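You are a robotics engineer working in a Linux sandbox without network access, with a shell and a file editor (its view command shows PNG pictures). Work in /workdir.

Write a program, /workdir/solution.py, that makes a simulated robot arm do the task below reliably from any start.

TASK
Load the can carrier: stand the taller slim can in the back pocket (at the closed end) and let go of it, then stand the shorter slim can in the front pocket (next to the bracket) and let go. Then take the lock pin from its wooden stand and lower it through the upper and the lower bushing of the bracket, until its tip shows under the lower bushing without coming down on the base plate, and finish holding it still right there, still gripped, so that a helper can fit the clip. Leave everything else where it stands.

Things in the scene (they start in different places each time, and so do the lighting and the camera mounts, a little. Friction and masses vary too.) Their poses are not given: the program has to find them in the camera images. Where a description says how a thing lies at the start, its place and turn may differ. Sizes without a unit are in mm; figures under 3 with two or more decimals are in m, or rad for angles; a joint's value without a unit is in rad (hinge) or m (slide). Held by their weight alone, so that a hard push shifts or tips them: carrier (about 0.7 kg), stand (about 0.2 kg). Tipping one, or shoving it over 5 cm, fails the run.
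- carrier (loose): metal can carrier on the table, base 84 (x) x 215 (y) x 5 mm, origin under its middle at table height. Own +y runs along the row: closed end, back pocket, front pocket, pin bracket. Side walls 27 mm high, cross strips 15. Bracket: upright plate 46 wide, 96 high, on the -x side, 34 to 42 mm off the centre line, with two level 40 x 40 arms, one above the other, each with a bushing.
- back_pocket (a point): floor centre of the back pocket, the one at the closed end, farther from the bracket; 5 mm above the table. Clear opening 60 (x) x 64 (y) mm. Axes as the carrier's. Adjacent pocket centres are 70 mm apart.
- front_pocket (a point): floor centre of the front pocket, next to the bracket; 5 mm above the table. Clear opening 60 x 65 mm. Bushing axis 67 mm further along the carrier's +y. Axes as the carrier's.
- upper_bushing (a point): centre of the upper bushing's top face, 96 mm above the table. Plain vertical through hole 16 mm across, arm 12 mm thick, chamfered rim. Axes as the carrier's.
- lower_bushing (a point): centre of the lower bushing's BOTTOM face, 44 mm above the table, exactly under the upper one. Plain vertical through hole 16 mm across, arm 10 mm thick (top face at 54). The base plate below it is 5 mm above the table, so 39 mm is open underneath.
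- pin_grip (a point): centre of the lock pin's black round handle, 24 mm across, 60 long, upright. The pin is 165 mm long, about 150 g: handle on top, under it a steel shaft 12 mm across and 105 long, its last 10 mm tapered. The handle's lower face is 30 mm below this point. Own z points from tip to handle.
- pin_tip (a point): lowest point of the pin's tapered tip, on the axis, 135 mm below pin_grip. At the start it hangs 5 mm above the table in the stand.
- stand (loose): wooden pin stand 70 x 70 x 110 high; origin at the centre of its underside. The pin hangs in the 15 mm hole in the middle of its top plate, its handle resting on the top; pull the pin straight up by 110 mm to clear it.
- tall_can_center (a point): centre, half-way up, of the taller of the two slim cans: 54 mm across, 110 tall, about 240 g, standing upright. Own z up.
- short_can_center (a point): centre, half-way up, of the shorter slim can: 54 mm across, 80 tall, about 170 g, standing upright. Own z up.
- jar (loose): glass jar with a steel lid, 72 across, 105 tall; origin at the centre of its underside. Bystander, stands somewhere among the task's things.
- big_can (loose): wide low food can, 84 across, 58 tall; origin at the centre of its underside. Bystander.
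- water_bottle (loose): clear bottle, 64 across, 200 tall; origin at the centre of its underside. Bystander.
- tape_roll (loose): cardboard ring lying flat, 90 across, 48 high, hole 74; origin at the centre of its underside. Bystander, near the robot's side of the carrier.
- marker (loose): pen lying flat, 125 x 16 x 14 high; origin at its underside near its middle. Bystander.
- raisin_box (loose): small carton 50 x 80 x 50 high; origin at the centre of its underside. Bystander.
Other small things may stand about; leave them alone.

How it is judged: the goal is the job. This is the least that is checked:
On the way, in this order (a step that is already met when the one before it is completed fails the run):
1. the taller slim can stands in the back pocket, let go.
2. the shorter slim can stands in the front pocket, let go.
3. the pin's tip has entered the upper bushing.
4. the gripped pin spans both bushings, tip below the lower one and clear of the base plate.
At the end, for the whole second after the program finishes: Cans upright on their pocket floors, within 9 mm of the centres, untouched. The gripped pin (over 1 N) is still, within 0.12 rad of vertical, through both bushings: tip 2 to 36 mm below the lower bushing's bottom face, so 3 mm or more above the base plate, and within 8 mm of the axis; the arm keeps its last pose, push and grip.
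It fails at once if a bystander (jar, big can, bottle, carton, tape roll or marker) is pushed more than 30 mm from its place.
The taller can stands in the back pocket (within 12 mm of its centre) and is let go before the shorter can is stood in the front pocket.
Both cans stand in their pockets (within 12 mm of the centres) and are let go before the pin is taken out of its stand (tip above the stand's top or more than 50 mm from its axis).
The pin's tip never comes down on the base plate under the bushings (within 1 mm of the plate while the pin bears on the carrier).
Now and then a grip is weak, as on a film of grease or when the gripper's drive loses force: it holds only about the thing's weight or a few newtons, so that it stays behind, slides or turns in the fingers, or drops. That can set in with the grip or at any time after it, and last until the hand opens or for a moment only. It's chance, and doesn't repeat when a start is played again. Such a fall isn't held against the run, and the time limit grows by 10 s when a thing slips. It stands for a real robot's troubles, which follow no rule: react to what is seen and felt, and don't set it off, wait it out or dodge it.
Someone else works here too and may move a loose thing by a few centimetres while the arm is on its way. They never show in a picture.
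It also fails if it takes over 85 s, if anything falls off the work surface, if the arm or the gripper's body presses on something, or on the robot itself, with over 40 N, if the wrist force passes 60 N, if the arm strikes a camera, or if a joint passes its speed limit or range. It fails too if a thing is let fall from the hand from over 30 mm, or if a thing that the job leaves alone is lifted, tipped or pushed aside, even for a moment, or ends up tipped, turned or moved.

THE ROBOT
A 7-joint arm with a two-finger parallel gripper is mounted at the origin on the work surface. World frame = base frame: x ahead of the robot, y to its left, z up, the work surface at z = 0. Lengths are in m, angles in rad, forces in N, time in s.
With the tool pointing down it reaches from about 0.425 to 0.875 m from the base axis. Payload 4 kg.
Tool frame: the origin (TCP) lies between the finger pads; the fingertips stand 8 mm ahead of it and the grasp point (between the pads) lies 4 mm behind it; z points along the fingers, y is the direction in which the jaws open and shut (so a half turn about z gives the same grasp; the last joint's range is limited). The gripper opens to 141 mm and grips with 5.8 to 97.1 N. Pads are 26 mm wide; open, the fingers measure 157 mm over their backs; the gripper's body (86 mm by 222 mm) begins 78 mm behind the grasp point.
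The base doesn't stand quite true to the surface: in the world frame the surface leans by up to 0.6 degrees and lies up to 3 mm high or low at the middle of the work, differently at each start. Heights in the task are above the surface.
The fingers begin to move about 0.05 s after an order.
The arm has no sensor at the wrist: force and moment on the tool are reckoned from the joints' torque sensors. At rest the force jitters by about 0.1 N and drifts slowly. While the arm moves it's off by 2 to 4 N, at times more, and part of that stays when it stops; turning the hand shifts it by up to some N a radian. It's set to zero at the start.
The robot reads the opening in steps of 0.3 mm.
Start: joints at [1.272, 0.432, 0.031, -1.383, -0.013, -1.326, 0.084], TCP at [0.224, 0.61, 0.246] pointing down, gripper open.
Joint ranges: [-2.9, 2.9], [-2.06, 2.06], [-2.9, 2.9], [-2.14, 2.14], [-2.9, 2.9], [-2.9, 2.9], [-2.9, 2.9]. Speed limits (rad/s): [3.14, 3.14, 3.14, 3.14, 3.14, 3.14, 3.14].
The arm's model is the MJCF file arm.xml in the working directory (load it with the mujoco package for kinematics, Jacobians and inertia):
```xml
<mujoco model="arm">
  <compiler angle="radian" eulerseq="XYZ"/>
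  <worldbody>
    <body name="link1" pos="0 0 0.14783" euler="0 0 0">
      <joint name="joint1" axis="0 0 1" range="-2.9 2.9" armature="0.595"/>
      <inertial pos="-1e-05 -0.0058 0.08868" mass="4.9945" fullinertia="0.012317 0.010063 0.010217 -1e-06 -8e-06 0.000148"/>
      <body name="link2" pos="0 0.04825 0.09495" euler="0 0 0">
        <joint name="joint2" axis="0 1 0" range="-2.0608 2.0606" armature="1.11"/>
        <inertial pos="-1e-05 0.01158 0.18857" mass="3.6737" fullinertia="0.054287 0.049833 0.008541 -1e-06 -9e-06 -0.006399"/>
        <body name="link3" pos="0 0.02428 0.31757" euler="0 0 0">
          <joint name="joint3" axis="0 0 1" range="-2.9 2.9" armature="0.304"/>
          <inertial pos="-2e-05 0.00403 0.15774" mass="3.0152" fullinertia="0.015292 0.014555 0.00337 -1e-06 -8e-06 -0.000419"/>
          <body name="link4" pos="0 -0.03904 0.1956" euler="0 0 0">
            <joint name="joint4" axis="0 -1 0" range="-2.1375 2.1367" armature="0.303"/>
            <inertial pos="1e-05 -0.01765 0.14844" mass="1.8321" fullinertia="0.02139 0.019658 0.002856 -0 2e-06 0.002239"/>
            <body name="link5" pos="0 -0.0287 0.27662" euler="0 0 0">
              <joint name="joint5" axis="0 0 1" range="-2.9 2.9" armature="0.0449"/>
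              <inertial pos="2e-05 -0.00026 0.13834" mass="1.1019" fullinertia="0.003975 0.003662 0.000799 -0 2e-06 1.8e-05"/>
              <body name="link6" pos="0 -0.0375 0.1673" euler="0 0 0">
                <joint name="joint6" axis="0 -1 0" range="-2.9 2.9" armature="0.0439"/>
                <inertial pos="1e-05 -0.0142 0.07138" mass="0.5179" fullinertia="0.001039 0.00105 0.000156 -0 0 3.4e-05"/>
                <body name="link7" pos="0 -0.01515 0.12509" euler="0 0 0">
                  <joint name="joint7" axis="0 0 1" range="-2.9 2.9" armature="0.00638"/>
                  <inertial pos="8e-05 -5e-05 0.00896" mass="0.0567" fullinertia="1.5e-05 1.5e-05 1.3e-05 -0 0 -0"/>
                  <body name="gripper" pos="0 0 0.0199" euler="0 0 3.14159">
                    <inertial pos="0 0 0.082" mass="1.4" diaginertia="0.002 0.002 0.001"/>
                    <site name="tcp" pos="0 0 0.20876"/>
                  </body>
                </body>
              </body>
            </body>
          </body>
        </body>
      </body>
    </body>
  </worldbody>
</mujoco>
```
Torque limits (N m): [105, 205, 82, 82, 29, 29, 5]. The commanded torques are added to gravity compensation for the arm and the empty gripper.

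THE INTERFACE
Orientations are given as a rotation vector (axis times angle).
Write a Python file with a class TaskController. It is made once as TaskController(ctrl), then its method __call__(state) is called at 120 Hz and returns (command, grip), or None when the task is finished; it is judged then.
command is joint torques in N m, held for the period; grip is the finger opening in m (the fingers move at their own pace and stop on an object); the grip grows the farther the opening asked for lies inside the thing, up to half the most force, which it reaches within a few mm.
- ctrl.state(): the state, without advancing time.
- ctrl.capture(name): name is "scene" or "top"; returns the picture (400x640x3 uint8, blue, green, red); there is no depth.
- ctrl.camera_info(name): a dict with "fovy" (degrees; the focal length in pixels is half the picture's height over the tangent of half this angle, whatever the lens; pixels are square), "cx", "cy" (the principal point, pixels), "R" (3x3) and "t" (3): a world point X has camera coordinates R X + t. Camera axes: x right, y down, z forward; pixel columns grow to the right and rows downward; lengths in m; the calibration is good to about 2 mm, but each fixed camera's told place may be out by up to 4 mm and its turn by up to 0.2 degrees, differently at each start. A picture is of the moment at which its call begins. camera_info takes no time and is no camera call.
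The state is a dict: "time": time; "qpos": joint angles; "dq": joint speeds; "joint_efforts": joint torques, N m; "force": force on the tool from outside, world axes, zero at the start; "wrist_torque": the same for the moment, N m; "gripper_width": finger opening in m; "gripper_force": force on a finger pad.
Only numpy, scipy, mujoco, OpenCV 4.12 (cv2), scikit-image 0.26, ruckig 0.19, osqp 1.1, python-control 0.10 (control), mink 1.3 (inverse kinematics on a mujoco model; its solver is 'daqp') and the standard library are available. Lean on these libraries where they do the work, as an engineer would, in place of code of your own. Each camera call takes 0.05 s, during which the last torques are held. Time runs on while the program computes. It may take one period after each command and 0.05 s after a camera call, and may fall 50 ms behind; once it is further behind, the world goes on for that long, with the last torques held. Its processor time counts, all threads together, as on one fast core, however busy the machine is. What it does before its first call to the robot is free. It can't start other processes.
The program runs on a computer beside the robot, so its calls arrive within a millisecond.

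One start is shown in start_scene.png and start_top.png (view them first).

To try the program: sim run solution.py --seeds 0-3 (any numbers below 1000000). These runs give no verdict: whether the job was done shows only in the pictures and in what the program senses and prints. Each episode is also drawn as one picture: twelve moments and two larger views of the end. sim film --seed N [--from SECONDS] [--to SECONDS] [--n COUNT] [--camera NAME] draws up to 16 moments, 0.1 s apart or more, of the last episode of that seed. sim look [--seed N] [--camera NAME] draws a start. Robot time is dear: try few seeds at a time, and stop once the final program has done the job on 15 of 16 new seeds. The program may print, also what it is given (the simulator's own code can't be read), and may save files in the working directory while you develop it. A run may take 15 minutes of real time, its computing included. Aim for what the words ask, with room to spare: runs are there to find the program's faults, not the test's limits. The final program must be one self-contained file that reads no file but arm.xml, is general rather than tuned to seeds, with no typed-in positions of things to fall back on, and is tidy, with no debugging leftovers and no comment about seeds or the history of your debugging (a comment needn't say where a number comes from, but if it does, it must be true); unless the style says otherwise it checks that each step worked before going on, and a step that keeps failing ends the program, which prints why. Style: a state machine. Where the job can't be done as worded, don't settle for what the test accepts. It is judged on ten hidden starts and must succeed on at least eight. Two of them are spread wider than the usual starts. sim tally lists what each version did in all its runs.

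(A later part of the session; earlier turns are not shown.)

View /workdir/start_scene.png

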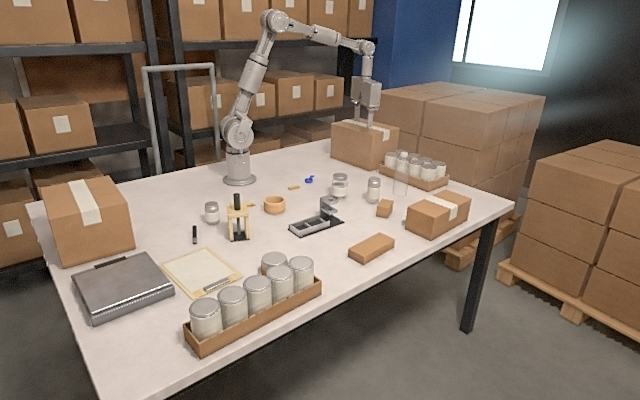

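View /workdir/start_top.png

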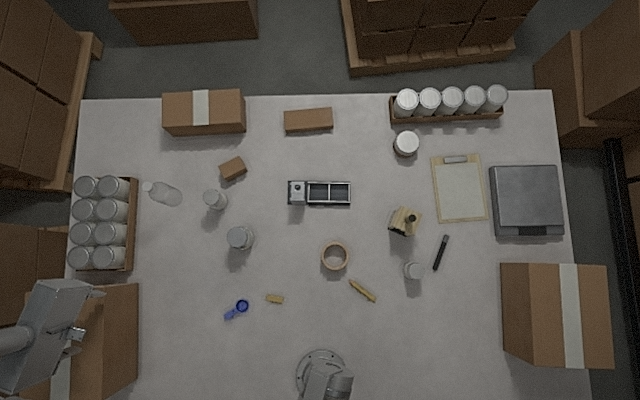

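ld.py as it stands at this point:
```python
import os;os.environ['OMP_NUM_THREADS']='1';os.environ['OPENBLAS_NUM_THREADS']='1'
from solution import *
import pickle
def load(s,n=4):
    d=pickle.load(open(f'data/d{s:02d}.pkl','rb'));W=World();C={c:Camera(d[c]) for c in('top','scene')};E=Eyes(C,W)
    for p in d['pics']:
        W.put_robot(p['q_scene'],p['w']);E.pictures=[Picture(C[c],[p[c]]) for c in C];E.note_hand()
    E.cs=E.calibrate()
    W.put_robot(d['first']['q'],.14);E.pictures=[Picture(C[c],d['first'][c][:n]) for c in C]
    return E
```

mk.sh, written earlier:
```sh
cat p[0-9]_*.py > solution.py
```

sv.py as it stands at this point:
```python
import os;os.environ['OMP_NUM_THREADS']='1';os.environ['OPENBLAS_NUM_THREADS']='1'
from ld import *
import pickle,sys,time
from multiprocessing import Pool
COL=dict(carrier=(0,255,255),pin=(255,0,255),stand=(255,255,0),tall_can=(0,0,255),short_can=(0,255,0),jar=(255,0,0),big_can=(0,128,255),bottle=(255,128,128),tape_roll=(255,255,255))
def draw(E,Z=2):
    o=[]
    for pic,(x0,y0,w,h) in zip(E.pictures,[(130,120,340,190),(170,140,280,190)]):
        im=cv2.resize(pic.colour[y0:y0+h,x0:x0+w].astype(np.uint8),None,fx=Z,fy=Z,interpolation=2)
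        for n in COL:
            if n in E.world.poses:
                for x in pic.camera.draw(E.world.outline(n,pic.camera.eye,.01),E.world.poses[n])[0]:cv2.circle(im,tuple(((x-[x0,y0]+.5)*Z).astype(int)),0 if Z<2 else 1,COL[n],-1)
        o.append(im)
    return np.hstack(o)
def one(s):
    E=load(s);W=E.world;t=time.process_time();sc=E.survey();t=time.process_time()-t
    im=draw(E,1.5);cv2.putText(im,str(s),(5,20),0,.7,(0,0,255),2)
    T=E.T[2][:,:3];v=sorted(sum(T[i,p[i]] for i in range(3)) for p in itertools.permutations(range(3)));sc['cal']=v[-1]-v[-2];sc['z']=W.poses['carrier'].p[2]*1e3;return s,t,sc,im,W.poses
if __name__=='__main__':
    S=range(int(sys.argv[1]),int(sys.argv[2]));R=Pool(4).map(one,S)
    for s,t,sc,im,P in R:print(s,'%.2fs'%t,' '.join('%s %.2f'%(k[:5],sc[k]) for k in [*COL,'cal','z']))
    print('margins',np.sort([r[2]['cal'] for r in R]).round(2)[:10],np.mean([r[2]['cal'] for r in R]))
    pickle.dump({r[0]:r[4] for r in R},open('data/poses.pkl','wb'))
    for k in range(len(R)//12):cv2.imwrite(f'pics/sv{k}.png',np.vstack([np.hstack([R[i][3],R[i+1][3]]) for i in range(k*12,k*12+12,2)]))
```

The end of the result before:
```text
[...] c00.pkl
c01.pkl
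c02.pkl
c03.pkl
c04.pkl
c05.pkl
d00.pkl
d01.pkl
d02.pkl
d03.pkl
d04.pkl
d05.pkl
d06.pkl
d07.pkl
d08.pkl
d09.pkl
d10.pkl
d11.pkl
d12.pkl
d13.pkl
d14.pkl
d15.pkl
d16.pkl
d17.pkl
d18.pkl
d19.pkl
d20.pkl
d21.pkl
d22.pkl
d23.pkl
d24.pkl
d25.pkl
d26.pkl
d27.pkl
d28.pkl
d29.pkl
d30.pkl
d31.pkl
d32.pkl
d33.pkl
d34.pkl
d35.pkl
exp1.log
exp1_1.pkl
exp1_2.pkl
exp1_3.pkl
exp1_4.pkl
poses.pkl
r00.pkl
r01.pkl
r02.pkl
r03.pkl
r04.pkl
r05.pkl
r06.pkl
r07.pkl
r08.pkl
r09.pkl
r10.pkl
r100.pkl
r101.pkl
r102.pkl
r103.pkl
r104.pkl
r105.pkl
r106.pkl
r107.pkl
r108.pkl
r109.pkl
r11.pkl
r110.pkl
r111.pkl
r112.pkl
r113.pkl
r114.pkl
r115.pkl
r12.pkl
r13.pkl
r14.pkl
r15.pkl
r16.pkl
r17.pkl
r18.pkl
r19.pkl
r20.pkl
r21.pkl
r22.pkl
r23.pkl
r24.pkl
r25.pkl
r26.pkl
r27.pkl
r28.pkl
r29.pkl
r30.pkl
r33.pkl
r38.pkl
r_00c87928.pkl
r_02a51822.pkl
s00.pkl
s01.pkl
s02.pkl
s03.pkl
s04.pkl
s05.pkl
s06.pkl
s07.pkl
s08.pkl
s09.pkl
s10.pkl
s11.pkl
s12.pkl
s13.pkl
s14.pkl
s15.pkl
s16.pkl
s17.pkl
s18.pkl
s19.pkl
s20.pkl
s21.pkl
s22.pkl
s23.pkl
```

```bash
cd /workdir && cat > t38.py <<'E'
from sv import *
def load_r(s):
    d=pickle.load(open(f'data/r{s:02d}.pkl','rb'));W=World();C={c:Camera(d['info'][c]) for c in('top','scene')};E=Eyes(C,W)
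    for c in C:C[c].correct(d['err'][c])
    L=d['looks']
    return E,L
if __name__=='__main__':
    E,L=load_r(38)
    print([(l[0][0],round(l[1],1)) for l in L])
    for s in list(range(31))+[33]+list(range(100,116)):
        try:
            _,L=load_r(s);print(s,len(L),round(L[0][1],2),end=' | ')
        except Exception as e:print(s,e)
E
python t38.py; sim look --seed 38 --camera top;  sim look --seed 38 --camera scene
```

```text
[('t', 19.9), ('t', 19.9), ('s', 19.9), ('s', 19.9), ('t', 22.0), ('t', 22.0), ('s', 22.0), ('s', 22.0), ('t', 23.7), ('s', 23.7), ('t', 28.6), ('t', 28.6), ('s', 28.6), ('s', 28.6), ('t', 30.8), ('s', 30.8), ('t', 34.3), ('t', 34.3), ('s', 34.3), ('s', 34.3), ('t', 36.1), ('t', 36.1), ('s', 36.1), ('s', 36.1), ('t', 37.1), ('s', 37.1), ('t', 38.7), ('t', 38.7), ('s', 38.7), ('s', 38.7), ('t', 39.7), ('s', 39.7), ('t', 41.1), ('t', 41.1), ('s', 41.1), ('s', 41.1), ('t', 42.1), ('t', 42.1), ('s', 42.1), ('s', 42.1), ('t', 43.0), ('s', 43.0), ('t', 47.3), ('t', 47.3), ('s', 47.3), ('s', 47.3), ('t', 49.1), ('s', 49.1), ('t', 51.9), ('t', 51.9), ('s', 51.9), ('s', 51.9), ('t', 53.3), ('t', 53.3), ('s', 53.3), ('s', 53.3), ('t', 53.8), ('t', 53.8), ('s', 53.8), ('s', 53.8)]
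0 60 18.18 | 1 60 17.78 | 2 60 12.71 | 3 60 0.17 | 4 60 0.48 | 5 60 19.02 | 6 50 0.01 | 7 28 0.71 | 8 66 0.37 | 9 60 19.21 | 10 60 4.05 | 11 60 0.01 | 12 60 2.66 | 13 60 9.71 | 14 60 0.17 | 15 60 0.47 | 16 60 3.03 | 17 60 15.28 | 18 60 3.13 | 19 60 30.02 | 20 60 16.05 | 21 60 16.94 | 22 60 2.8 | 23 60 2.64 | 24 60 18.22 | 25 60 2.78 | 26 60 16.73 | 27 60 0.71 | 28 60 8.07 | 29 60 2.37 | 30 60 2.37 | 33 60 5.96 | 100 60 0.01 | 101 60 5.11 | 102 60 5.02 | 103 60 0.01 | 104 60 0.01 | 105 60 5.12 | 106 60 0.01 | 107 60 5.1 | 108 60 0.01 | 109 60 0.01 | 110 60 5.11 | 111 60 0.01 | 112 60 0.01 | 113 60 5.1 | 114 60 0.01 | 115 60 0.01 | picture: /workdir/pics/look_4.png
picture: /workdir/pics/look_5.png
```

```bash
cd /workdir && cat ren.py; cat > cap_tail.py <<'E'

import pickle as _pk
_Base = TaskController
class TaskController(_Base):
    def __init__(s, ctrl):
        s.looks=[]
        class C:
            def __getattr__(_, k): return getattr(ctrl, k)
            def capture(_, n):
                im = ctrl.capture(n); s.looks.append((n, s.arm.state['qpos'], s.arm.state['gripper_width'], im)); return im
        super().__init__(C())
        s.tag='%08x'%(int(abs(ctrl.camera_info('top')['t'][0])*1e9)); print('TAG',s.tag)
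    def take_stock(s):
        L=s.looks;d={n:s.ctrl.camera_info(n) for n in ('top','scene')}
        d['first']=dict(q=L[0][1],top=[l[3] for l in L[:3]],scene=[l[3] for l in L[3:6]])
        d['pics']=[dict(q_scene=L[i][1],w=L[i][2],top=L[i][3],scene=L[i+1][3]) for i in (6,8,10)]
        _pk.dump(d,open('data/d_%s.pkl'%s.tag,'wb'))
        return None
E
sh mk.sh; cat solution.py cap_tail.py > cap2.py; sim run cap2.py --seeds 36-47 > oc.log; head -20 oc.log
```

```text
import re,os,sys
t=open(sys.argv[1]).read();p=sys.argv[2]
for b in re.split(r'^(?=seed \d+:)',t,flags=re.M):
    m=re.match(r'seed (\d+):.*?TAG (\w+)',b,re.S)
    if m and os.path.exists(f'data/{p}_{m[2]}.pkl'): os.rename(f'data/{p}_{m[2]}.pkl',f'data/{p}{int(m[1]):02d}.pkl')
seed 36: ran (6.51 s)
  peaks (forces smoothed over 0.04 s; joint_speed as a share of its limit): {'wrist_N': 4.52, 'joint_speed': 0.35}
  printed:
    TAG 02a51822
      0.0 s  tall_can: calibrate
      5.2 s  tall_can: done, held through both bushings
seed 37: ran (6.53 s)
  peaks (forces smoothed over 0.04 s; joint_speed as a share of its limit): {'wrist_N': 4.61, 'joint_speed': 0.35}
  printed:
    TAG 00c87928
      0.0 s  tall_can: calibrate
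      5.2 s  tall_can: done, held through both bushings
seed 38: ran (6.51 s)
  peaks (forces smoothed over 0.04 s; joint_speed as a share of its limit): {'wrist_N': 5.04, 'joint_speed': 0.33}; upsets: ['tall_can was moved 34 mm at 4.3 s']
  printed:
    TAG 0062e637
      0.0 s  tall_can: calibrate
      5.2 s  tall_can: done, held through both bushings
seed 39: ran (6.39 s)
  peaks (forces smoothed over 0.04 s; joint_speed as a share of its limit): {'wrist_N': 5.36, 'joint_speed': 0.35}
```

```bash
cd /workdir && python ren.py oc.log d; grep -E 'upsets' oc.log; cat > sv.py <<'E'
import os;os.environ['OMP_NUM_THREADS']='1';os.environ['OPENBLAS_NUM_THREADS']='1'
from ld import *
import pickle,sys,time
from multiprocessing import Pool
COL=dict(carrier=(0,255,255),pin=(255,0,255),stand=(255,255,0),tall_can=(0,0,255),short_can=(0,255,0),jar=(255,0,0),big_can=(0,128,255),bottle=(255,128,128),tape_roll=(255,255,255))
def draw(E,Z=2):
    o=[]
    for pic,(x0,y0,w,h) in zip(E.pictures,[(130,120,340,190),(170,140,280,190)]):
        im=cv2.resize(pic.colour[y0:y0+h,x0:x0+w].astype(np.uint8),None,fx=Z,fy=Z,interpolation=2)
        for n in COL:
            if n in E.world.poses:
                for x in pic.camera.draw(E.world.outline(n,pic.camera.eye,.01),E.world.poses[n])[0]:cv2.circle(im,tuple(((x-[x0,y0]+.5)*Z).astype(int)),0 if Z<2 else 1,COL[n],-1)
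        o.append(im)
    return np.hstack(o)
def per(E,n):
    return [E.scores([v],E.world.poses[n],np.zeros((1,3)))[0] for v in E.views(n,.004)] if n in E.world.poses else []
def one(s):
    E=load(s,3);W=E.world;t=time.process_time();sc=E.survey();t=time.process_time()-t
    im=draw(E,1.5);cv2.putText(im,str(s),(5,20),0,.7,(0,0,255),2)
    return s,t,{n:per(E,n) for n in COL},im,W.poses
if __name__=='__main__':
    S=range(int(sys.argv[1]),int(sys.argv[2]));R=Pool(4).map(one,S)
    old=pickle.load(open('data/poses.pkl','rb'))
    for s,t,sc,im,P in R:
        print(s,'%.2fs'%t,' '.join('%s %s'%(k[:5],'/'.join('%.2f'%x for x in sc[k])) for k in COL), [(n,round(1e3*np.linalg.norm(P[n].p-old[s][n].p))) for n in P if s in old and n in COL and n in old[s] and np.linalg.norm(P[n].p-old[s][n].p)>.004])
    pickle.dump({r[0]:r[4] for r in R},open('data/poses_new.pkl','wb'))
    for k in range(len(R)//12):cv2.imwrite(f'pics/sv{k}.png',np.vstack([np.hstack([R[i][3],R[i+1][3]]) for i in range(k*12,k*12+12,2)]))
E
python sv.py 0 48
```

```text
  peaks (forces smoothed over 0.04 s; joint_speed as a share of its limit): {'wrist_N': 5.04, 'joint_speed': 0.33}; upsets: ['tall_can was moved 34 mm at 4.3 s']
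  peaks (forces smoothed over 0.04 s; joint_speed as a share of its limit): {'wrist_N': 5.28, 'joint_speed': 0.35}; upsets: ['tall_can was moved 15 mm at 2.6 s']
0 1.82s carri 0.99/0.97 pin 1.25/0.98 stand 0.76/1.11 tall_ 0.94/1.12 short 0.88/1.15 jar 1.14/0.76 big_c 1.23/0.77 bottl 1.06/0.56 tape_ 1.18/1.01 []
1 1.77s carri 0.90/0.61 pin 1.10/1.02 stand 0.74/1.01 tall_ 1.26/1.35 short 0.84/0.89 jar 0.99/0.77 big_c 1.15/1.16 bottl 1.09/0.56 tape_ 1.14/1.33 []
2 1.86s carri 0.94/1.07 pin 0.80/0.78 stand 0.62/0.72 tall_ 1.12/0.75 short 0.98/0.77 jar 0.68/1.00 big_c 1.03/0.73 bottl 1.31/0.38 tape_ 1.19/1.23 [('big_can', 4)]
3 1.65s carri 1.04/1.04 pin 0.64/0.86 stand 0.61/0.72 tall_ 0.77/0.83 short 1.17/0.90 jar 0.92/0.95 big_c 1.07/0.76 bottl 1.25/0.65 tape_ 1.32/1.14 []
4 1.81s carri 1.03/1.03 pin 1.25/0.88 stand 0.86/0.85 tall_ 0.89/1.04 short 0.89/0.76 jar 1.19/1.16 big_c 1.08/0.70 bottl 0.95/0.61 tape_ 1.14/1.32 []
5 1.72s carri 0.92/1.09 pin 1.24/0.91 stand 0.85/0.87 tall_ 1.15/1.06 short 1.10/1.10 jar 0.99/0.60 big_c 1.11/0.77 bottl 1.18/0.57 tape_ 1.21/1.38 [('short_can', 6)]
6 1.77s carri 0.97/1.02 pin 1.08/1.04 stand 1.13/0.61 tall_ 1.01/1.18 short 0.76/0.82 jar 1.10/1.04 big_c 0.90/1.51 bottl 0.97/0.43 tape_ 1.11/1.25 [('tall_can', 6)]
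7 1.71s carri 0.86/1.06 pin 0.94/0.97 stand 0.83/0.62 tall_ 0.74/0.89 short 0.86/1.02 jar 0.90/0.89 big_c 0.73/0.95 bottl 0.93/0.70 tape_ 1.13/1.30 [('big_can', 6)]
8 1.70s carri 0.91/1.04 pin 1.16/1.03 stand 0.92/0.81 tall_ 0.92/0.95 short 0.79/0.69 jar 0.94/1.05 big_c 1.16/0.58 bottl 0.87/0.31 tape_ 1.14/1.24 []
9 1.81s carri 1.02/0.87 pin 1.06/0.97 stand 0.64/0.57 tall_ 0.94/1.11 short 1.24/1.27 jar 0.97/1.06 big_c 1.16/0.65 bottl 1.28/0.36 tape_ 1.11/1.25 []
10 1.81s carri 0.93/0.66 pin 1.08/0.69 stand 0.74/1.10 tall_ 0.53/1.17 short 1.10/0.92 jar 0.86/1.15 big_c 1.05/1.14 bottl 1.15/0.36 tape_ 1.18/1.34 []
11 1.65s carri 1.02/0.99 pin 1.13/1.00 stand 0.94/0.92 tall_ 0.94/0.96 short 1.07/1.02 jar 0.79/0.80 big_c 1.23/0.62 bottl 1.12/0.61 tape_ 1.28/1.10 [('tape_roll', 9)]
12 1.66s carri 1.05/1.02 pin 1.03/1.06 stand 0.68/0.81 tall_ 1.22/1.05 short 1.08/1.15 jar 0.98/0.96 big_c 1.03/0.36 bottl 1.07/0.40 tape_ 1.17/1.38 [('big_can', 10)]
13 1.78s carri 0.86/1.06 pin 0.88/0.91 stand 0.88/0.77 tall_ 1.06/0.66 short 1.10/0.87 jar 1.18/0.88 big_c 1.14/0.79 bottl 1.29/0.59 tape_ 1.26/1.35 []
14 1.65s carri 0.94/1.00 pin 0.89/1.03 stand 1.22/0.60 tall_ 1.23/1.06 short 0.78/1.21 jar 1.37/0.83 big_c 1.12/0.69 bottl 1.21/0.82 tape_ 1.08/1.23 [('big_can', 7)]
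15 1.65s carri 0.92/0.81 pin 1.14/1.07 stand 0.83/0.85 tall_ 1.10/1.00 short 0.81/0.90 jar 1.08/0.63 big_c 1.03/0.62 bottl 0.92/0.66 tape_ 1.14/1.33 [('big_can', 6)]
16 1.73s carri 0.87/1.03 pin 1.04/0.94 stand 1.14/0.88 tall_ 1.11/1.03 short 1.09/0.97 jar 0.95/0.98 big_c 0.99/0.64 bottl 1.31/0.48 tape_ 1.19/1.01 []
17 1.85s carri 1.04/1.07 pin 1.20/0.99 stand 0.86/1.19 tall_ 1.14/1.15 short 0.99/1.06 jar 1.04/0.87 big_c 1.02/0.47 bottl 1.03/0.47 tape_ 1.09/1.31 [('big_can', 571)]
18 1.70s carri 0.94/0.97 pin 1.15/1.08 stand 0.76/1.10 tall_ 0.86/1.00 short 1.06/0.86 jar 0.96/1.10 big_c 1.01/1.28 bottl 0.65/0.51 tape_ 1.01/1.21 [('big_can', 8), ('tape_roll', 9), ('bottle', 764)]
19 1.60s carri 1.08/1.11 pin 1.32/1.02 stand 0.82/0.78 tall_ 1.09/0.96 short 1.00/0.90 jar 1.05/0.92 big_c 0.96/0.44 bottl 0.96/0.41 tape_ 1.16/1.32 [('big_can', 7)]
20 1.59s carri 1.01/1.06 pin 0.99/1.01 stand 1.20/0.65 tall_ 1.07/1.12 short 1.03/0.57 jar 0.94/0.67 big_c 1.15/0.58 bottl 1.37/0.56 tape_ 1.09/0.96 []
21 1.70s carri 0.85/0.89 pin 1.11/0.95 stand 0.95/0.79 tall_ 1.03/0.84 short 0.85/1.02 jar 1.20/0.69 big_c 1.10/0.57 bottl 1.17/0.47 tape_ 1.14/1.31 [('short_can', 7)]
22 1.68s carri 1.02/0.99 pin 1.09/0.84 stand 0.94/0.81 tall_ 0.93/0.70 short 0.84/0.77 jar 1.08/0.97 big_c 0.90/0.65 bottl 1.17/0.61 tape_ 1.18/1.38 [('big_can', 4)]
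23 1.72s carri 0.79/1.09 pin 1.13/1.03 stand 0.83/0.70 tall_ 0.97/0.95 short 1.11/1.08 jar 0.82/0.86 big_c 1.13/0.85 bottl 1.21/0.78 tape_ 1.18/1.40 [('jar', 8)]
24 1.71s carri 1.03/1.09 pin 0.77/0.93 stand 0.84/0.99 tall_ 0.84/0.82 short 0.77/0.69 jar 1.23/0.85 big_c 1.10/0.68 bottl 1.25/0.39 tape_ 1.18/1.20 []
25 1.58s carri 0.83/1.06 pin 0.96/1.08 stand 0.94/0.75 tall_ 0.71/1.20 short 0.97/1.01 jar 0.77/0.95 big_c 1.06/0.37 bottl 1.08/0.62 tape_ 1.29/1.41 [('tall_can', 6)]
26 1.73s carri 1.16/0.93 pin 1.25/1.06 stand 1.21/1.42 tall_ 0.58/1.06 short 0.54/0.75 jar 0.95/1.07 big_c 0.83/0.95 bottl 1.15/0.32 tape_ 0.96/1.07 [('tape_roll', 9), ('short_can', 7), ('jar', 7)]
27 1.66s carri 0.88/1.06 pin 0.93/0.99 stand 0.91/0.82 tall_ 0.97/0.83 short 0.94/1.02 jar 0.86/0.91 big_c 0.93/0.81 bottl 1.13/0.60 tape_ 1.19/1.30 []
28 1.69s carri 1.03/1.06 pin 0.98/1.14 stand 0.84/0.63 tall_ 1.15/1.33 short 0.85/1.01 jar 0.91/1.13 big_c 1.09/0.66 bottl 1.11/0.52 tape_ 1.26/1.29 []
29 1.74s carri 1.01/1.04 pin 1.12/0.95 stand 0.96/0.75 tall_ 0.77/0.90 short 0.94/0.87 jar 0.82/0.93 big_c 1.00/0.58 bottl 1.19/0.61 tape_ 1.16/1.25 []
30 1.69s carri 0.70/1.05 pin 1.04/1.10 stand 0.81/0.49 tall_ 1.03/0.86 short 0.98/0.99 jar 1.25/0.83 big_c 0.94/0.73 bottl 0.95/0.45 tape_ 1.17/1.11 []
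31 1.71s carri 0.89/1.03 pin 1.23/1.04 stand 0.91/0.77 tall_ 0.84/1.15 short 0.97/0.82 jar 0.97/0.49 big_c 1.14/0.75 bottl 0.97/0.57 tape_ 1.26/1.07 [('tall_can', 4), ('bottle', 977)]
32 1.75s carri 0.88/1.04 pin 0.82/0.93 stand 1.01/0.57 tall_ 0.98/0.83 short 1.18/0.95 jar 0.99/0.66 big_c 1.16/0.76 bottl 1.23/0.45 tape_ 1.06/1.41 []
33 1.86s carri 0.92/0.53 pin 1.14/0.91 stand 0.95/0.94 tall_ 1.00/1.19 short 0.54/0.56 jar 0.98/1.25 big_c 1.04/1.30 bottl 1.18/0.36 tape_ 1.00/1.21 [('short_can', 584)]
34 1.62s carri 0.99/1.10 pin 1.11/1.04 stand 0.99/0.79 tall_ 1.11/0.78 short 0.80/0.95 jar 0.99/1.05 big_c 1.15/0.78 bottl 1.17/0.58 tape_ 1.26/1.21 [('big_can', 10)]
35 1.83s carri 1.11/1.06 pin 1.03/0.92 stand 1.17/1.10 tall_ 0.81/0.85 short 0.81/0.70 jar 0.86/1.07 big_c 1.08/0.72 bottl 1.00/0.57 tape_ 1.13/1.23 []
36 1.77s carri 0.86/1.08 pin 1.08/1.05 stand 1.52/0.87 tall_ 1.11/1.41 short 0.78/0.87 jar 1.14/0.99 big_c 0.91/0.47 bottl 1.14/0.72 tape_ 1.19/1.51 []
37 1.67s carri 1.03/0.96 pin 0.86/0.96 stand 0.69/0.77 tall_ 0.93/0.95 short 0.81/0.85 jar 1.03/0.89 big_c 1.22/0.40 bottl 1.35/0.29 tape_ 1.14/1.24 []
38 1.73s carri 0.97/1.06 pin 0.21/1.06 stand 0.18/0.65 tall_ 1.15/1.13 short 0.81/1.28 jar 0.92/0.82 big_c 1.11/0.72 bottl 1.00/0.53 tape_ 1.28/1.42 []
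39 1.61s carri 0.81/1.08 pin 1.28/1.04 stand 0.95/0.59 tall_ 0.89/1.26 short 1.27/1.05 jar 1.03/1.05 big_c 1.03/0.83 bottl 0.93/0.54 tape_ 1.10/1.41 []
40 1.77s carri 1.00/0.96 pin 0.96/0.60 stand 0.55/0.98 tall_ 1.15/0.79 short 0.82/1.04 jar 0.83/1.10 big_c 1.09/0.43 bottl 1.14/0.35 tape_ 1.12/1.41 []
41 1.83s carri 0.99/1.05 pin 1.22/1.01 stand 0.71/0.63 tall_ 1.09/1.20 short 1.08/1.06 jar 1.05/0.88 big_c 1.12/0.63 bottl 1.24/0.59 tape_ 1.16/1.22 []
42 1.66s carri 0.86/1.00 pin 1.28/0.97 stand 0.86/0.66 tall_ 1.00/0.95 short 0.76/1.02 jar 1.05/1.00 big_c 1.05/0.70 bottl 1.17/0.63 tape_ 1.37/1.14 []
43 1.73s carri 1.07/0.78 pin 1.19/1.11 stand 0.88/1.17 tall_ 0.84/1.20 short 0.83/1.00 jar 0.81/0.74 big_c 1.03/1.11 bottl 1.18/0.47 tape_ 1.07/1.30 []
44 1.71s carri 1.05/1.03 pin 0.93/0.98 stand 0.72/1.01 tall_ 0.97/1.00 short 1.04/1.12 jar 0.88/0.72 big_c 1.29/0.88 bottl 1.25/0.48 tape_ 1.33/1.10 []
45 1.66s carri 1.03/0.54 pin 1.34/0.98 stand 0.91/0.96 tall_ 0.72/0.99 short 1.23/1.15 jar 0.97/1.24 big_c 1.23/1.37 bottl 1.02/0.27 tape_ 1.23/1.28 []
46 1.70s carri 0.91/0.98 pin 1.03/1.07 stand 0.94/1.03 tall_ 1.06/1.11 short 1.09/0.98 jar 1.28/1.13 big_c 1.04/1.52 bottl 1.17/0.43 tape_ 1.47/1.35 []
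47 1.67s carri 0.83/1.05 pin 1.26/1.06 stand 0.67/0.74 tall_ 0.73/0.80 short 0.93/0.74 jar 0.68/1.04 big_c 0.91/0.67 bottl 1.26/0.62 tape_ 1.30/1.17 []
```

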